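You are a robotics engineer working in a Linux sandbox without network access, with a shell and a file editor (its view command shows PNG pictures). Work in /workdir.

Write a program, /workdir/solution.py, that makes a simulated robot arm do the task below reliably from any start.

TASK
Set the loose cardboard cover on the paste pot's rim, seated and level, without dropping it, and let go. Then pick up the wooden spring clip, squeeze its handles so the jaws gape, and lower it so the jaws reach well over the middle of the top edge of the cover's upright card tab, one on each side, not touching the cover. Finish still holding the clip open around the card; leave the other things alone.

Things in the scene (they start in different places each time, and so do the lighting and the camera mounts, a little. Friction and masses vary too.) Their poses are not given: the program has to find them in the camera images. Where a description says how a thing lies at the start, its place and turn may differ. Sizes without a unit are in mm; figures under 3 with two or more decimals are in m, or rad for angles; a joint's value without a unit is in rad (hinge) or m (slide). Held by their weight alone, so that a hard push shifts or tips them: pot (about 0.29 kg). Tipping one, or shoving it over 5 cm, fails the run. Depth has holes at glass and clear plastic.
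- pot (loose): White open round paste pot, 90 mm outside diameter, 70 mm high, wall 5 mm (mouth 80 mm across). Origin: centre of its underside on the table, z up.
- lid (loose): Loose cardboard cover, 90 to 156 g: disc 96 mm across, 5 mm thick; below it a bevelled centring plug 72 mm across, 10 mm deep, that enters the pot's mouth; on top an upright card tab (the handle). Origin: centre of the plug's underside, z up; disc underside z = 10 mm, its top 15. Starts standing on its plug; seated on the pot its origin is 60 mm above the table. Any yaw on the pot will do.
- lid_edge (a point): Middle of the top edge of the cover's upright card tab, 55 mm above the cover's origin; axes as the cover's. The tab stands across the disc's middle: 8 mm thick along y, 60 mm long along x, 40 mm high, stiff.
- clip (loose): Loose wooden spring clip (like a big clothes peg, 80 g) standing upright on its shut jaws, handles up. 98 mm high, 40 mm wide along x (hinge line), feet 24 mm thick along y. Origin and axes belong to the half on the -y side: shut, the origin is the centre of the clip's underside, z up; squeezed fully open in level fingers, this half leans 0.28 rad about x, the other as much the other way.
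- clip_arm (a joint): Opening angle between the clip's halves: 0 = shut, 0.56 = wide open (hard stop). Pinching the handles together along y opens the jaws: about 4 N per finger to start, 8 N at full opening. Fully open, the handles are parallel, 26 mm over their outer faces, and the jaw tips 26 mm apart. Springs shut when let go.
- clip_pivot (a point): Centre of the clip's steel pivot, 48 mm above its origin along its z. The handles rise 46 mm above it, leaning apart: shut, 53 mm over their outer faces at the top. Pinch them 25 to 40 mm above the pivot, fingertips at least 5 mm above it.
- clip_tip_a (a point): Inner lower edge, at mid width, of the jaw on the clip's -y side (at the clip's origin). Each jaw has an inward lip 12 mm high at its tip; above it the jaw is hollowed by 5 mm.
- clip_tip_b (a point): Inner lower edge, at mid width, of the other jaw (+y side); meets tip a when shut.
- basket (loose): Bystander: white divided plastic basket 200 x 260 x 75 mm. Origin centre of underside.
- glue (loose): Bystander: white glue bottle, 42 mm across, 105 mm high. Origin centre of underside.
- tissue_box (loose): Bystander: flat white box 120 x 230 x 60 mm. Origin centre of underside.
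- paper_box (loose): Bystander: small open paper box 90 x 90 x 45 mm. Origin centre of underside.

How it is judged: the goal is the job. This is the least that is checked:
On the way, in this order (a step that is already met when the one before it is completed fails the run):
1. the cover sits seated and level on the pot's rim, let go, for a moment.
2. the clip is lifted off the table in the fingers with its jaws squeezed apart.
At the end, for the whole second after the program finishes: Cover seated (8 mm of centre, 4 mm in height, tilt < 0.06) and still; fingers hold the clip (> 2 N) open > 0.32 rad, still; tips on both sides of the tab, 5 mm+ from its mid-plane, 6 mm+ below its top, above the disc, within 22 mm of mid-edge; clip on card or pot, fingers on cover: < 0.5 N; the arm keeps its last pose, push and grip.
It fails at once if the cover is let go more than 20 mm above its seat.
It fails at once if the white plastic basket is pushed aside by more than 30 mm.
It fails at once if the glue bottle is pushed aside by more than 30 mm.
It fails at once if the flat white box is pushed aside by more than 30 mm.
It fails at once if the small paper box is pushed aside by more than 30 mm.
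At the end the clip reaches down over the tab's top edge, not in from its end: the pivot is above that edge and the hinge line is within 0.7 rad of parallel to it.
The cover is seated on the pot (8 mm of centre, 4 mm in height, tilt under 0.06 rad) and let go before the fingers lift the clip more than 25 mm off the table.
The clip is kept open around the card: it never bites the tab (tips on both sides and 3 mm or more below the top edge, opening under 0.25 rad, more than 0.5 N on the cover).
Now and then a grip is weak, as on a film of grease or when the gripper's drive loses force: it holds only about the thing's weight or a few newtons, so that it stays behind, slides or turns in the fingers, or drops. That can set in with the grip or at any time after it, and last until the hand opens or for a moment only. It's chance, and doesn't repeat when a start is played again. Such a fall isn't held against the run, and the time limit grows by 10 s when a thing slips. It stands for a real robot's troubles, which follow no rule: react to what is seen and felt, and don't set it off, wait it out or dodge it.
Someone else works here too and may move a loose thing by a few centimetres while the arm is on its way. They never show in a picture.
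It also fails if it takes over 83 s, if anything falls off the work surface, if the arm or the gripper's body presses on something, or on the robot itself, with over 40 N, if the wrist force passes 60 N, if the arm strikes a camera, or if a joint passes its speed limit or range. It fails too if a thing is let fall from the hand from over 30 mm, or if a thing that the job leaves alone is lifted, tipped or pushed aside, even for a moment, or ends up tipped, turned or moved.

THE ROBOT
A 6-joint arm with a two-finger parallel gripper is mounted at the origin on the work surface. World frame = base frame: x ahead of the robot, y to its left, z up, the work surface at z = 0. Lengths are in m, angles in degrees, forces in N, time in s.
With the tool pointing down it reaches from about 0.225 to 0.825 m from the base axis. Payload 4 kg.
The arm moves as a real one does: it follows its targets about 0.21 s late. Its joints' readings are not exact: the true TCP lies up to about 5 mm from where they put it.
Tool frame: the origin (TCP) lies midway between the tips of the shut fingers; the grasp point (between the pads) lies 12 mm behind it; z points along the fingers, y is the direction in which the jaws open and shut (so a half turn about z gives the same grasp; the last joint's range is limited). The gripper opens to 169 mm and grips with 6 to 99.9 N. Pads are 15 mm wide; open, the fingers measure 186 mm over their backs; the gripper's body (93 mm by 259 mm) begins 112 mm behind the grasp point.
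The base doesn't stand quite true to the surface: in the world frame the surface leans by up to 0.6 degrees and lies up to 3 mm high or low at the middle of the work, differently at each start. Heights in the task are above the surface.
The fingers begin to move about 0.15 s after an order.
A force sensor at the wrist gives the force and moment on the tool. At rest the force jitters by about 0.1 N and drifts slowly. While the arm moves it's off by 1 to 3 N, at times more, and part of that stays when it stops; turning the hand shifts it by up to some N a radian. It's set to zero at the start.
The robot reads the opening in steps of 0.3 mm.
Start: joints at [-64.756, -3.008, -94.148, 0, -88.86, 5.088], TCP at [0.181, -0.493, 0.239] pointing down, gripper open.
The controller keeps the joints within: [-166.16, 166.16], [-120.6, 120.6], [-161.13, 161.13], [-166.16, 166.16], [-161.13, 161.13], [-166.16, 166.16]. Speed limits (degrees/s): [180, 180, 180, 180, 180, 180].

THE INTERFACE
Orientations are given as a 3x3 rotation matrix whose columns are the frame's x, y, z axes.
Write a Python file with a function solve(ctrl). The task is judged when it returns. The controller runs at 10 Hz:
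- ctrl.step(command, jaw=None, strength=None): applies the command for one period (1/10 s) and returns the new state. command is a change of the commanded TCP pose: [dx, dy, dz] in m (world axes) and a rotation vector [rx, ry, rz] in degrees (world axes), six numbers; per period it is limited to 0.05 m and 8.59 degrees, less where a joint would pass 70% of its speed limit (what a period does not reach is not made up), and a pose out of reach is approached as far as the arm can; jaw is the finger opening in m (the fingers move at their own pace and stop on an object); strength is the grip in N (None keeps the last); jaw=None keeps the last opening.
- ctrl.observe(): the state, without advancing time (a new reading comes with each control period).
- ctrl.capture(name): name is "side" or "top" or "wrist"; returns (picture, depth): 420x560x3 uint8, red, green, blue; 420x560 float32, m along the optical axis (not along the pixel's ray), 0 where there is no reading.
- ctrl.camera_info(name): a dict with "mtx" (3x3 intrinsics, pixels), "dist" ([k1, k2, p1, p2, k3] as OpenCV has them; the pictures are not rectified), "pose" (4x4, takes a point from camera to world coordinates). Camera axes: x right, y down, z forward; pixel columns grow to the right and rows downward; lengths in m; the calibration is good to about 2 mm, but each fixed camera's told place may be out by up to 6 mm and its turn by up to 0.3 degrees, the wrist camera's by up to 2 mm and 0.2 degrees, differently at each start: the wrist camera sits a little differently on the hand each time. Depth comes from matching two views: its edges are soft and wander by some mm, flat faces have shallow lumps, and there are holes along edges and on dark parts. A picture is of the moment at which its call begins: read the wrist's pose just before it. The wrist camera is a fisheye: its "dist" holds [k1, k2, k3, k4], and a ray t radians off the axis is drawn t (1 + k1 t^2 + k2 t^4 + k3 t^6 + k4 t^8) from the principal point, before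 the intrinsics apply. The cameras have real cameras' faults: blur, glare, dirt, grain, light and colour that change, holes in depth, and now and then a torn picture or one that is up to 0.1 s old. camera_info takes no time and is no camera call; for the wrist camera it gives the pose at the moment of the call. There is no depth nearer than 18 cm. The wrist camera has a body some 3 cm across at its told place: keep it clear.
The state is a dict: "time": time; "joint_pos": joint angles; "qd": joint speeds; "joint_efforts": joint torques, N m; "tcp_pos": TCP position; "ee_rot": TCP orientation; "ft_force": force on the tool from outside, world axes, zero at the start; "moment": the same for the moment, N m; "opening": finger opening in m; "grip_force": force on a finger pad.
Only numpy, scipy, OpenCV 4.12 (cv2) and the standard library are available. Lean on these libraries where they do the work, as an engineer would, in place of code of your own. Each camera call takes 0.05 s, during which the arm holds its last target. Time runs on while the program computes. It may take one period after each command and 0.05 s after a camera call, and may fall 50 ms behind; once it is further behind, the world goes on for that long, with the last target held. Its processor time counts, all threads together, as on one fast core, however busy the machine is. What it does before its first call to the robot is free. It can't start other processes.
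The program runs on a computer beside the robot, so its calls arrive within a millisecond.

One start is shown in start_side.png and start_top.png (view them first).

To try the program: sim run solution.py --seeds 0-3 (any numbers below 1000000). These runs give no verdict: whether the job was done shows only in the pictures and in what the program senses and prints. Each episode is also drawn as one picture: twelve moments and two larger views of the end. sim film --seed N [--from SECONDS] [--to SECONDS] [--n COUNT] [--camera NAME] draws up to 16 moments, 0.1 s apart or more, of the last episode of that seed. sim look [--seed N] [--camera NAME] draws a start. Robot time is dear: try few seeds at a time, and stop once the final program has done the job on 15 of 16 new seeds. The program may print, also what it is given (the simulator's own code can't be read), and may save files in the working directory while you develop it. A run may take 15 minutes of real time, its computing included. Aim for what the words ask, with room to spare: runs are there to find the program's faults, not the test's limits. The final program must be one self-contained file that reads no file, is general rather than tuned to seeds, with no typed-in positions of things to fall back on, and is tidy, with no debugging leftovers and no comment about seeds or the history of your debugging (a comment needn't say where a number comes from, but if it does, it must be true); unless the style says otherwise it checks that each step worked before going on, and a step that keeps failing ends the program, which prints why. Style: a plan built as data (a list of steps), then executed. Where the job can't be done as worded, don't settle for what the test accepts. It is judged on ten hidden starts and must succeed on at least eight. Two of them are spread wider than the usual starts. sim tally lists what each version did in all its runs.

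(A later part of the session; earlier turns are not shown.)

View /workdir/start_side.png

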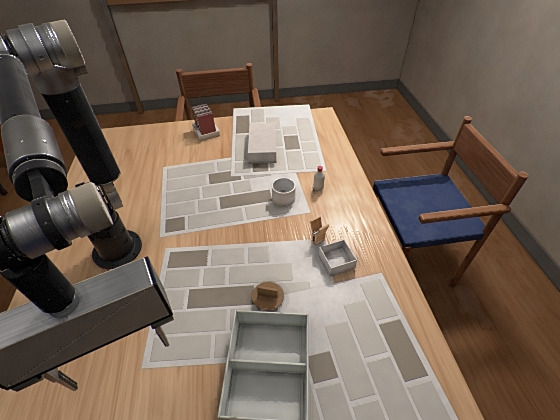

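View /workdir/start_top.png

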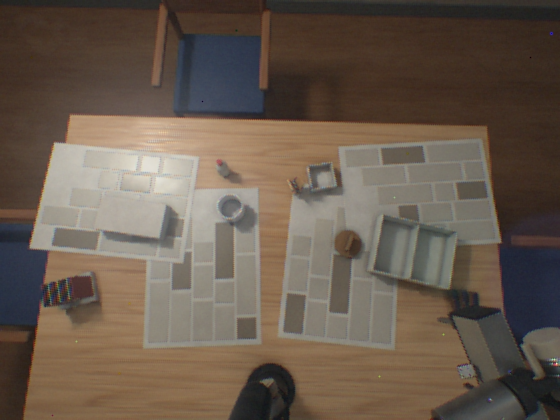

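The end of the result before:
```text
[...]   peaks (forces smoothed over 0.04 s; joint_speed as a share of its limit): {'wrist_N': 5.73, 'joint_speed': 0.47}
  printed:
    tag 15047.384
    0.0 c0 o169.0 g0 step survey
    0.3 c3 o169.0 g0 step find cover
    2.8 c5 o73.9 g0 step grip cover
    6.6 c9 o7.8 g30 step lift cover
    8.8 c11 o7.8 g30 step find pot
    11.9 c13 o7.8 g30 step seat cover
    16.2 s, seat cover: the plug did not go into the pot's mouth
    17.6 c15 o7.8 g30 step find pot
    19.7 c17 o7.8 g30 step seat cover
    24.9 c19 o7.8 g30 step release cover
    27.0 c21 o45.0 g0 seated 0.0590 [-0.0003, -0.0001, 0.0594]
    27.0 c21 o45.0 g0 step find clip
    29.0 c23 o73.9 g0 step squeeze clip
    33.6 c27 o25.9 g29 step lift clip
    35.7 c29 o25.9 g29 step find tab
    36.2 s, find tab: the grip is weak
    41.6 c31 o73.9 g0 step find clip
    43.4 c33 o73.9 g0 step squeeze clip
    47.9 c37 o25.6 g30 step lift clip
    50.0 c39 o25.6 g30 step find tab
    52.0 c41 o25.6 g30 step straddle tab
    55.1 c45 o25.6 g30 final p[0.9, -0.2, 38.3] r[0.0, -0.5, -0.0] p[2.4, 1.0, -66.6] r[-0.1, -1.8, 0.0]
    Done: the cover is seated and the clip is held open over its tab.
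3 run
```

```bash
cd /workdir; sim run solution.py --seeds 100-107
```

```text
seed 100: ran (33.75 s, 0.2 s of it while the program computed)
  peaks (forces smoothed over 0.04 s; joint_speed as a share of its limit): {'wrist_N': 9.36, 'joint_speed': 0.23}
  printed:
    Done: the cover is seated and the clip is held open over its tab.
seed 101: ran (35.18 s, 0.23 s of it while the program computed)
  peaks (forces smoothed over 0.04 s; joint_speed as a share of its limit): {'wrist_N': 5.14, 'joint_speed': 0.26}
  printed:
    Done: the cover is seated and the clip is held open over its tab.
seed 102: ran (34.04 s, 0.19 s of it while the program computed)
  peaks (forces smoothed over 0.04 s; joint_speed as a share of its limit): {'wrist_N': 7.21, 'joint_speed': 0.56}; upsets: ['lid was moved 26 mm at 1.3 s']
  printed:
    Done: the cover is seated and the clip is held open over its tab.
seed 103: ran (35.16 s, 0.41 s of it while the program computed)
  peaks (forces smoothed over 0.04 s; joint_speed as a share of its limit): {'wrist_N': 4.16, 'joint_speed': 0.35}; upsets: ['lid was moved 18 mm at 1.9 s']
  printed:
    Done: the cover is seated and the clip is held open over its tab.
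seed 104: ran (36.28 s, 0.62 s of it while the program computed)
  peaks (forces smoothed over 0.04 s; joint_speed as a share of its limit): {'wrist_N': 9.39, 'joint_speed': 0.35}
  printed:
    Done: the cover is seated and the clip is held open over its tab.
seed 105: ran (33.2 s, 0.45 s of it while the program computed)
  peaks (forces smoothed over 0.04 s; joint_speed as a share of its limit): {'wrist_N': 5.98, 'joint_speed': 0.28}; upsets: ['lid was moved 29 mm at 1.9 s']
  printed:
    Done: the cover is seated and the clip is held open over its tab.
seed 106: ran (37.26 s, 0.31 s of it while the program computed)
  peaks (forces smoothed over 0.04 s; joint_speed as a share of its limit): {'wrist_N': 5.3, 'joint_speed': 0.22}
  printed:
    Done: the cover is seated and the clip is held open over its tab.
seed 107: ran (34.92 s, 0.17 s of it while the program computed)
  peaks (forces smoothed over 0.04 s; joint_speed as a share of its limit): {'wrist_N': 7.92, 'joint_speed': 0.33}
  printed:
    Done: the cover is seated and the clip is held open over its tab.
seed 100 drawn, picture: /workdir/pics/film_56_100.png
seed 101 drawn, picture: /workdir/pics/film_56_101.png
seed 102 drawn, picture: /workdir/pics/film_56_102.png
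seed 103 drawn, picture: /workdir/pics/film_56_103.png
seed 104 drawn, picture: /workdir/pics/film_56_104.png
seed 105 drawn, picture: /workdir/pics/film_56_105.png
seed 106 drawn, picture: /workdir/pics/film_56_106.png
seed 107 drawn, picture: /workdir/pics/film_56_107.png
8 run
```

```bash
cd /workdir; cat > ends.py <<'E'
import cv2,numpy as np,glob,sys
t=[]
for f in sorted(glob.glob(f'pics/film_{sys.argv[1]}_*.png')):
    im=cv2.imread(f); a=cv2.resize(im[865:945,260:360],None,fx=4.5,fy=4.5,interpolation=cv2.INTER_CUBIC); b=cv2.resize(im[450:675,900:1200][40:160,100:250],None,fx=3,fy=3,interpolation=cv2.INTER_CUBIC)
    x=np.hstack([a,b]); cv2.putText(x,f[-7:-4],(5,20),0,0.7,(0,0,255),2); t.append(x)
cv2.imwrite('m.png',np.vstack([np.hstack(t[i:i+2]) for i in range(0,len(t),2)]))
E
python3 ends.py 56; sim film --seed 105 --from 31 --n 2 --camera side
```

View /workdir/m.png

```text
picture: /workdir/pics/part_0_105.png
```

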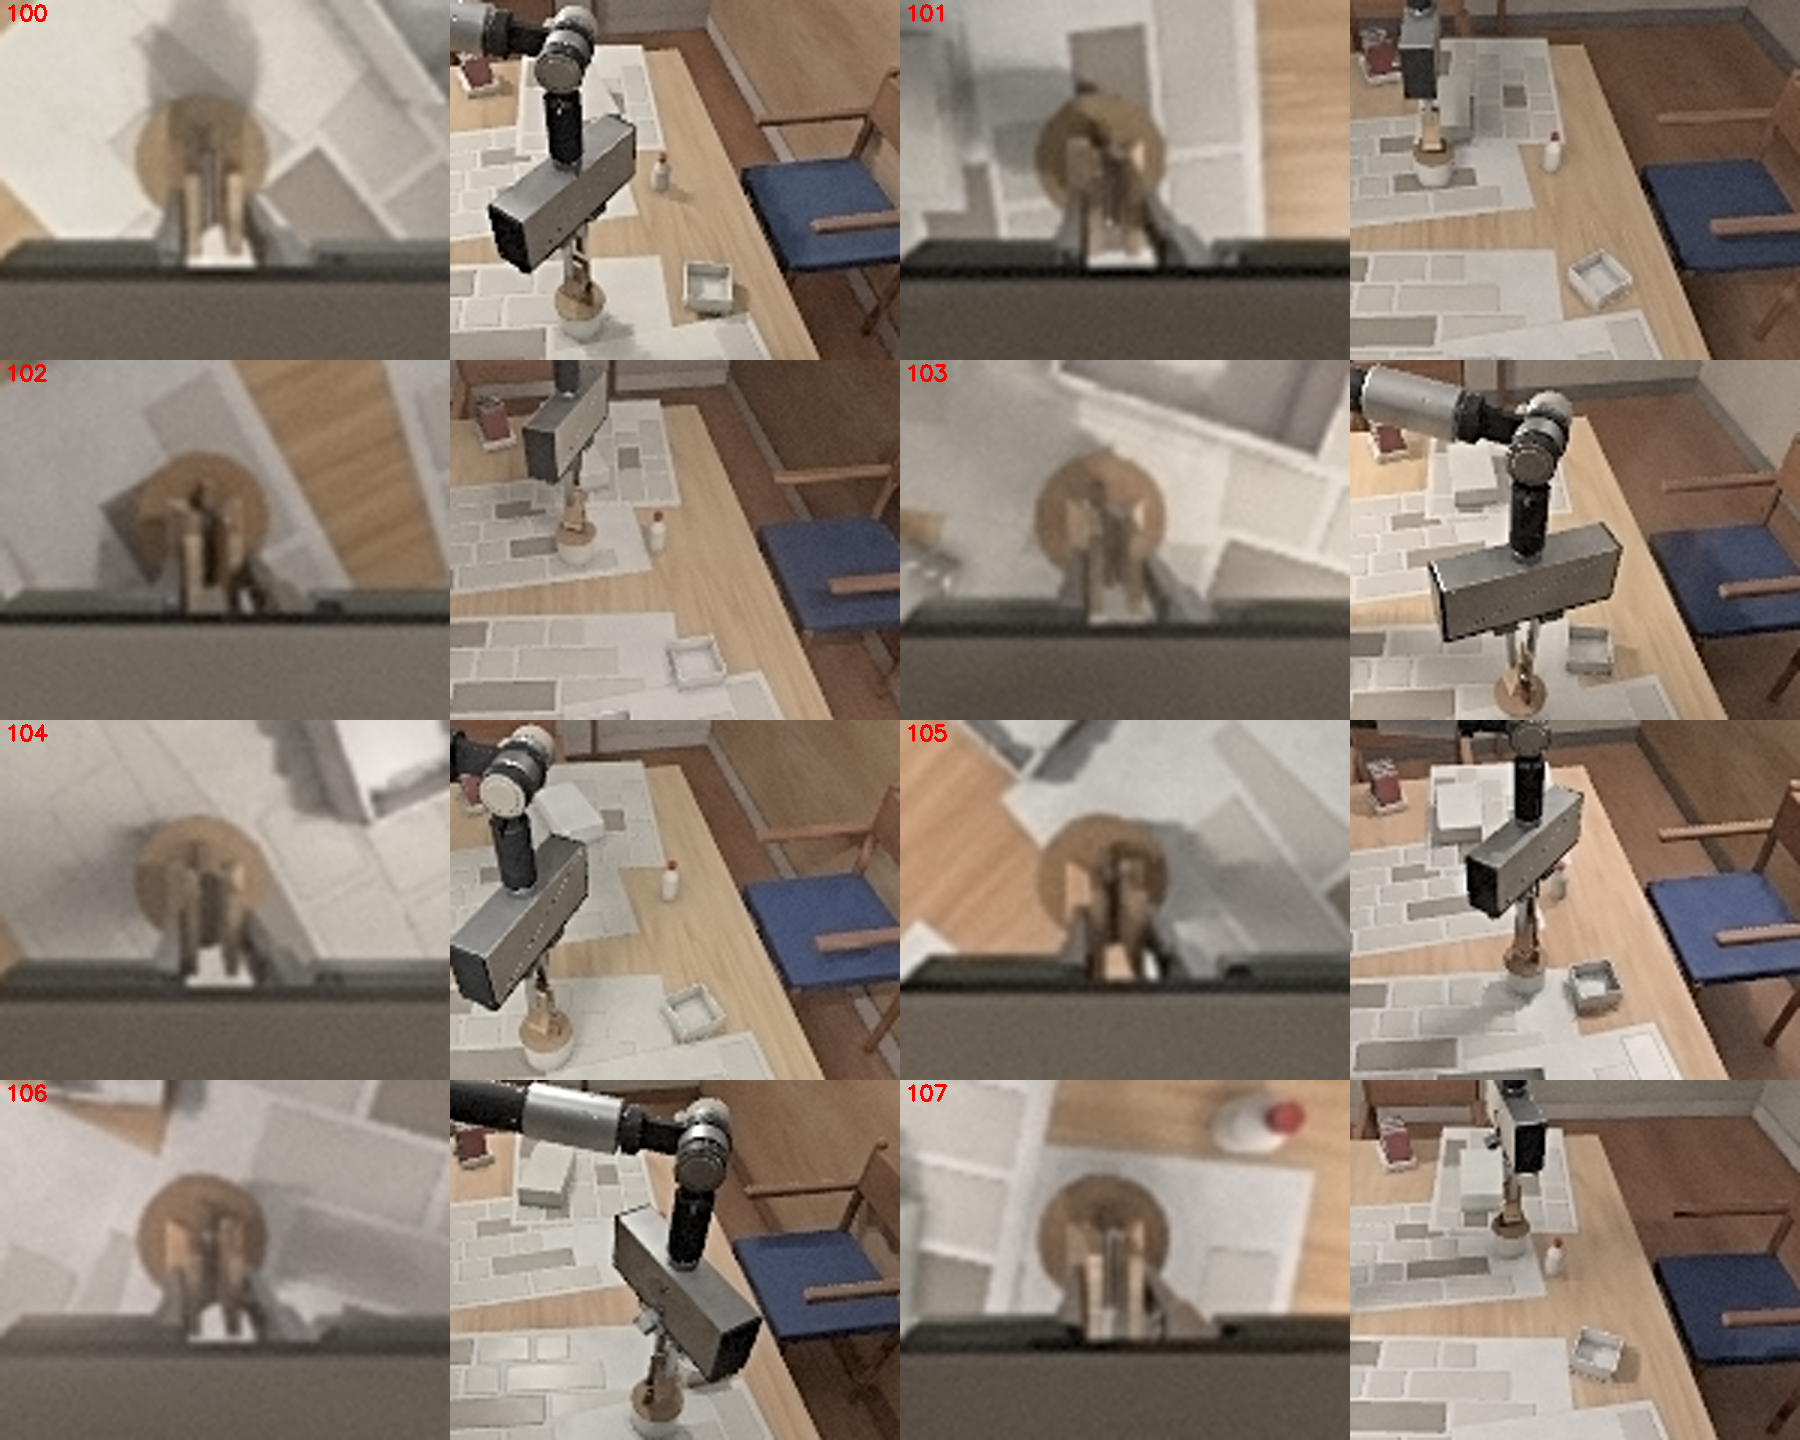

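```bash
cd /workdir; sim run solution.py --seeds 108-115 | tee o.txt | grep -v drawn; python3 ends.py $(grep -o 'film_[0-9]*' o.txt | head -1 | cut -d_ -f2)
```

View /workdir/m.png

```text
seed 108: ran (36.09 s, 0.14 s of it while the program computed)
  peaks (forces smoothed over 0.04 s; joint_speed as a share of its limit): {'wrist_N': 6.83, 'joint_speed': 0.32}; upsets: ['lid was moved 27 mm at 1.8 s']
  printed:
    Done: the cover is seated and the clip is held open over its tab.
seed 109: ran (44.24 s, 0.49 s of it while the program computed)
  peaks (forces smoothed over 0.04 s; joint_speed as a share of its limit): {'wrist_N': 5.75, 'joint_speed': 0.35}
  printed:
    8.6 s, lift cover: it has slipped in the fingers
    Done: the cover is seated and the clip is held open over its tab.
seed 110: ran (34.86 s, 0.31 s of it while the program computed)
  peaks (forces smoothed over 0.04 s; joint_speed as a share of its limit): {'wrist_N': 5.12, 'joint_speed': 0.32}
  printed:
    Done: the cover is seated and the clip is held open over its tab.
seed 111: ran (34.27 s, 0.22 s of it while the program computed)
  peaks (forces smoothed over 0.04 s; joint_speed as a share of its limit): {'wrist_N': 4.2, 'joint_speed': 0.29}
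  printed:
    Done: the cover is seated and the clip is held open over its tab.
seed 112: ran (36.78 s, 0.33 s of it while the program computed)
  peaks (forces smoothed over 0.04 s; joint_speed as a share of its limit): {'wrist_N': 7.83, 'joint_speed': 0.27}
  printed:
    Done: the cover is seated and the clip is held open over its tab.
seed 113: ran (34.68 s, 0.33 s of it while the program computed)
  peaks (forces smoothed over 0.04 s; joint_speed as a share of its limit): {'wrist_N': 10.4, 'joint_speed': 0.26}
  printed:
    Done: the cover is seated and the clip is held open over its tab.
seed 114: ran (33.3 s, 0.35 s of it while the program computed)
  peaks (forces smoothed over 0.04 s; joint_speed as a share of its limit): {'wrist_N': 6.92, 'joint_speed': 0.52}
  printed:
    Done: the cover is seated and the clip is held open over its tab.
seed 115: ran (33.41 s, 0.36 s of it while the program computed)
  peaks (forces smoothed over 0.04 s; joint_speed as a share of its limit): {'wrist_N': 3.45, 'joint_speed': 0.39}
  printed:
    Done: the cover is seated and the clip is held open over its tab.
8 run
```

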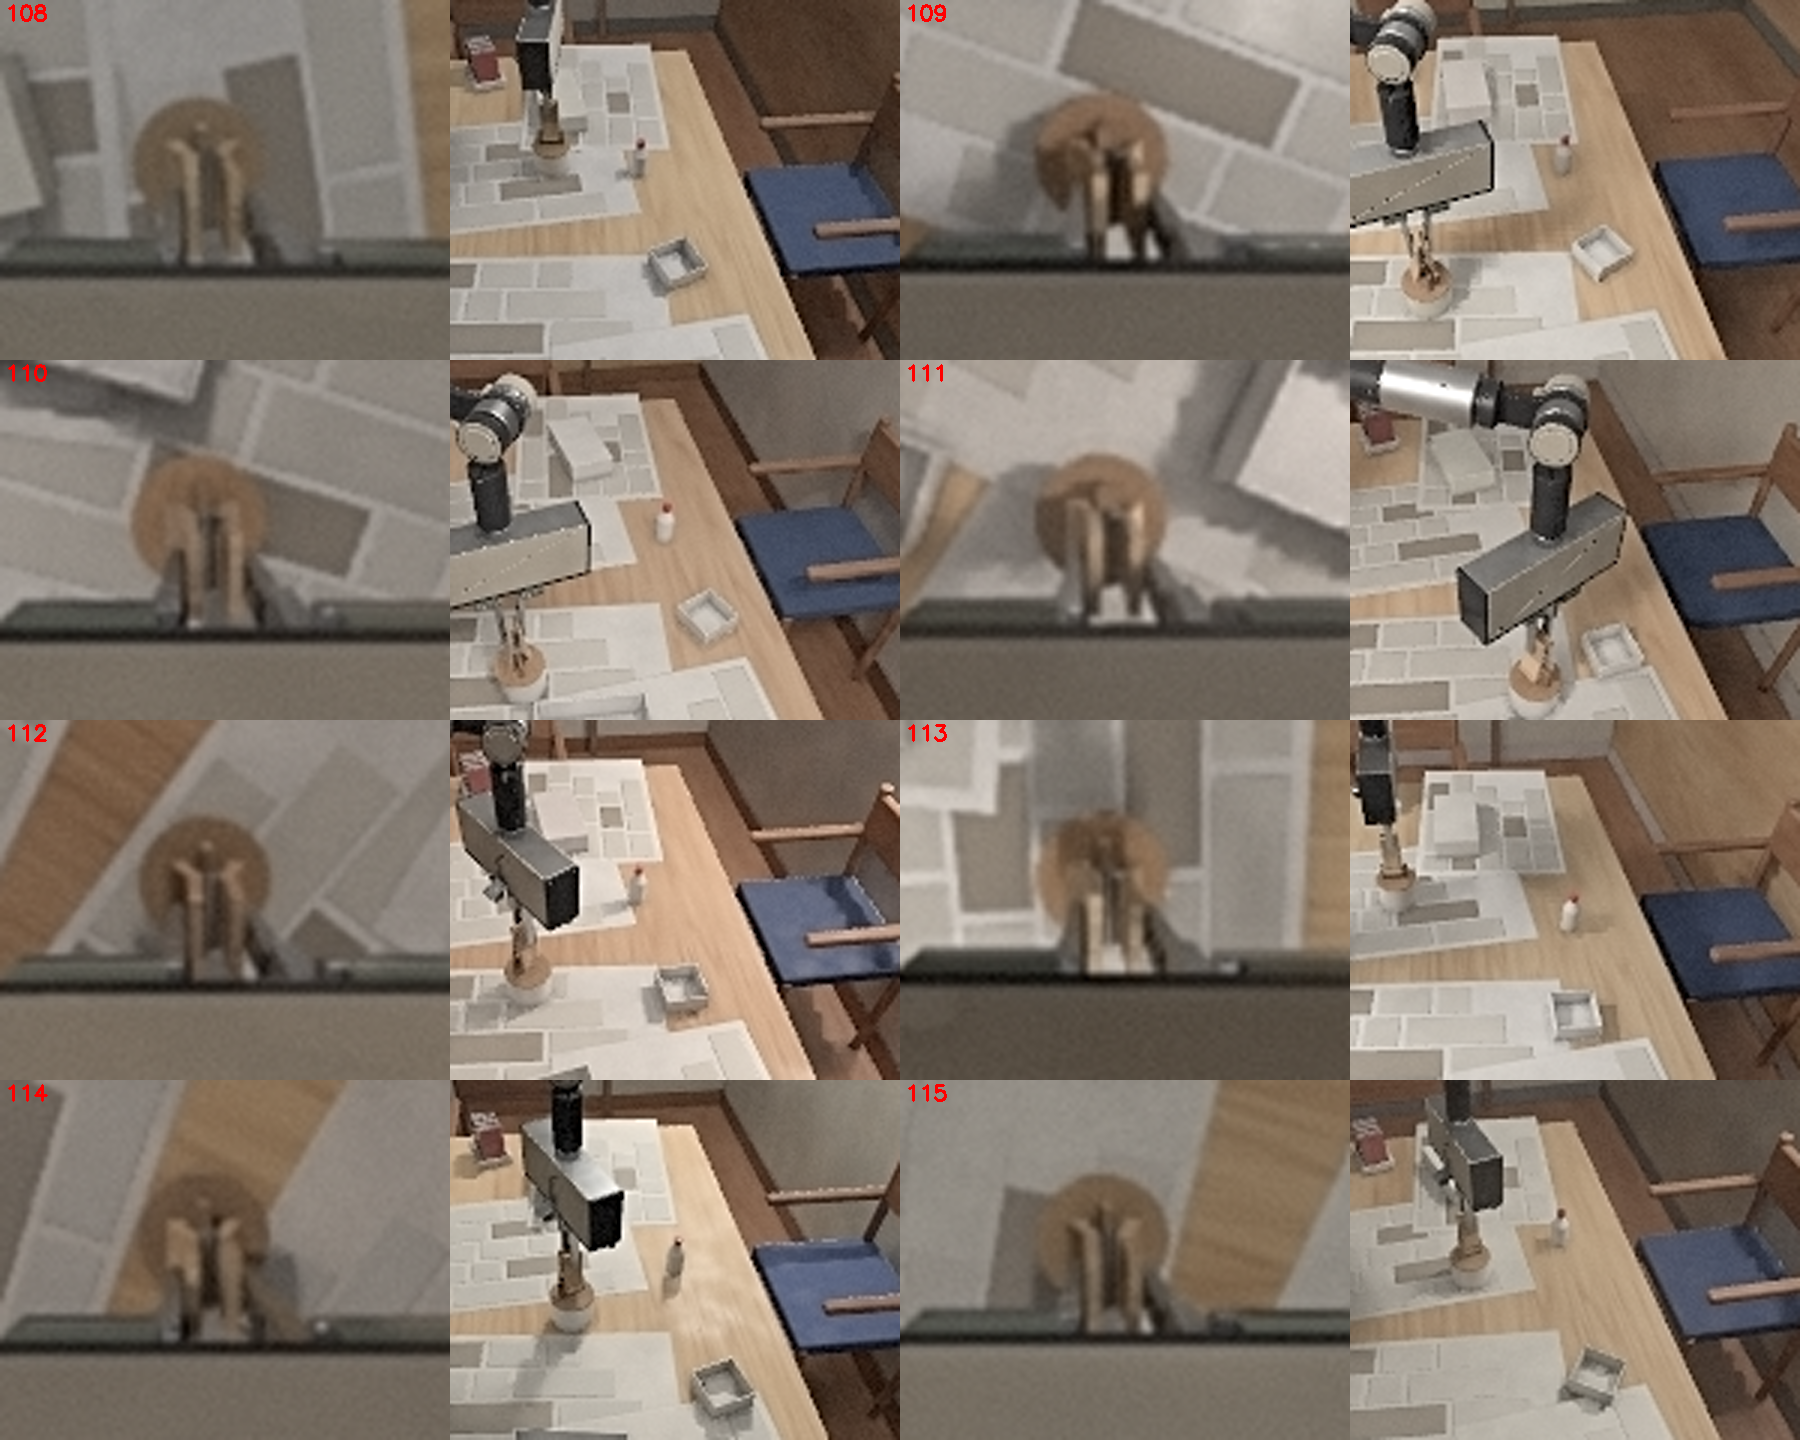

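```bash
cd /workdir; sim tally solution.py; grep -n -i 'seed\|trace\|open(\|pickle\|debug' solution.py; awk 'length>120' solution.py; wc -l solution.py; mkdir -p scratch; mv cap.py coarse.py dev.py ends.py ex1.py hm.py inj_*.py lib.py off*.py tr.py v?.py m.png m2.png o.txt d scratch/; ls; sim film --seed 109 --from 7 --to 12 --n 8 --camera wrist
```

```text
version 1, cap.py: 1 runs, on seeds 0; peak wrist force 0 N, highest fall 0 mm, largest shift of a thing to be left alone 0 mm
version 2, cap.py: 15 runs, on seeds 1-15; peak wrist force 0 N, highest fall 0 mm, largest shift of a thing to be left alone 0 mm
version 3, ex1.py: 2 runs, on seeds 0-1; peak wrist force 3 N, highest fall 0 mm, largest shift of a thing to be left alone 0 mm
version 4, dev.py: 16 runs, on seeds 0-9; peak wrist force 21 N, highest fall 0 mm, largest shift of a thing to be left alone 0 mm
version 5, inj_clip.py: 3 runs, on seeds 4-5; peak wrist force 8 N, highest fall 108 mm, largest shift of a thing to be left alone 0 mm
version 6, inj_lid.py: 4 runs, on seeds 10-13; peak wrist force 9 N, highest fall 108 mm, largest shift of a thing to be left alone 0 mm
version 7, inj_clip.py: 4 runs, on seeds 4,14-16; peak wrist force 10 N, highest fall 96 mm, largest shift of a thing to be left alone 0 mm
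version 8, inj_mix.py: 3 runs, on seeds 17-19; peak wrist force 9 N, highest fall 0 mm, largest shift of a thing to be left alone 0 mm
version 9, solution.py as it stands: 16 runs, on seeds 100-115; peak wrist force 10 N, highest fall 0 mm, largest shift of a thing to be left alone 0 mm
915 solution.py
pics
scratch
solution.py
start_side.png
start_top.png
picture: /workdir/pics/part_1_109.png
```

View /workdir/pics/part_1_109.png

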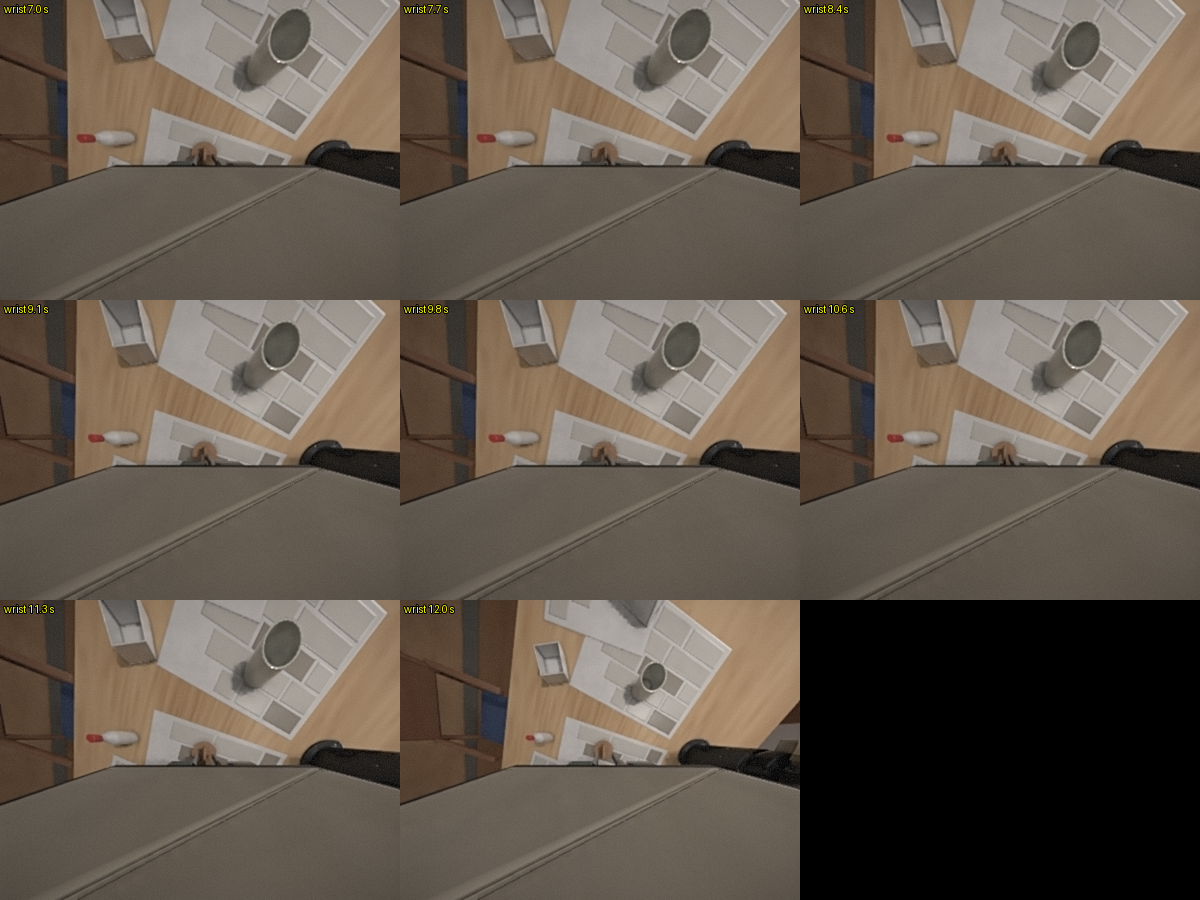

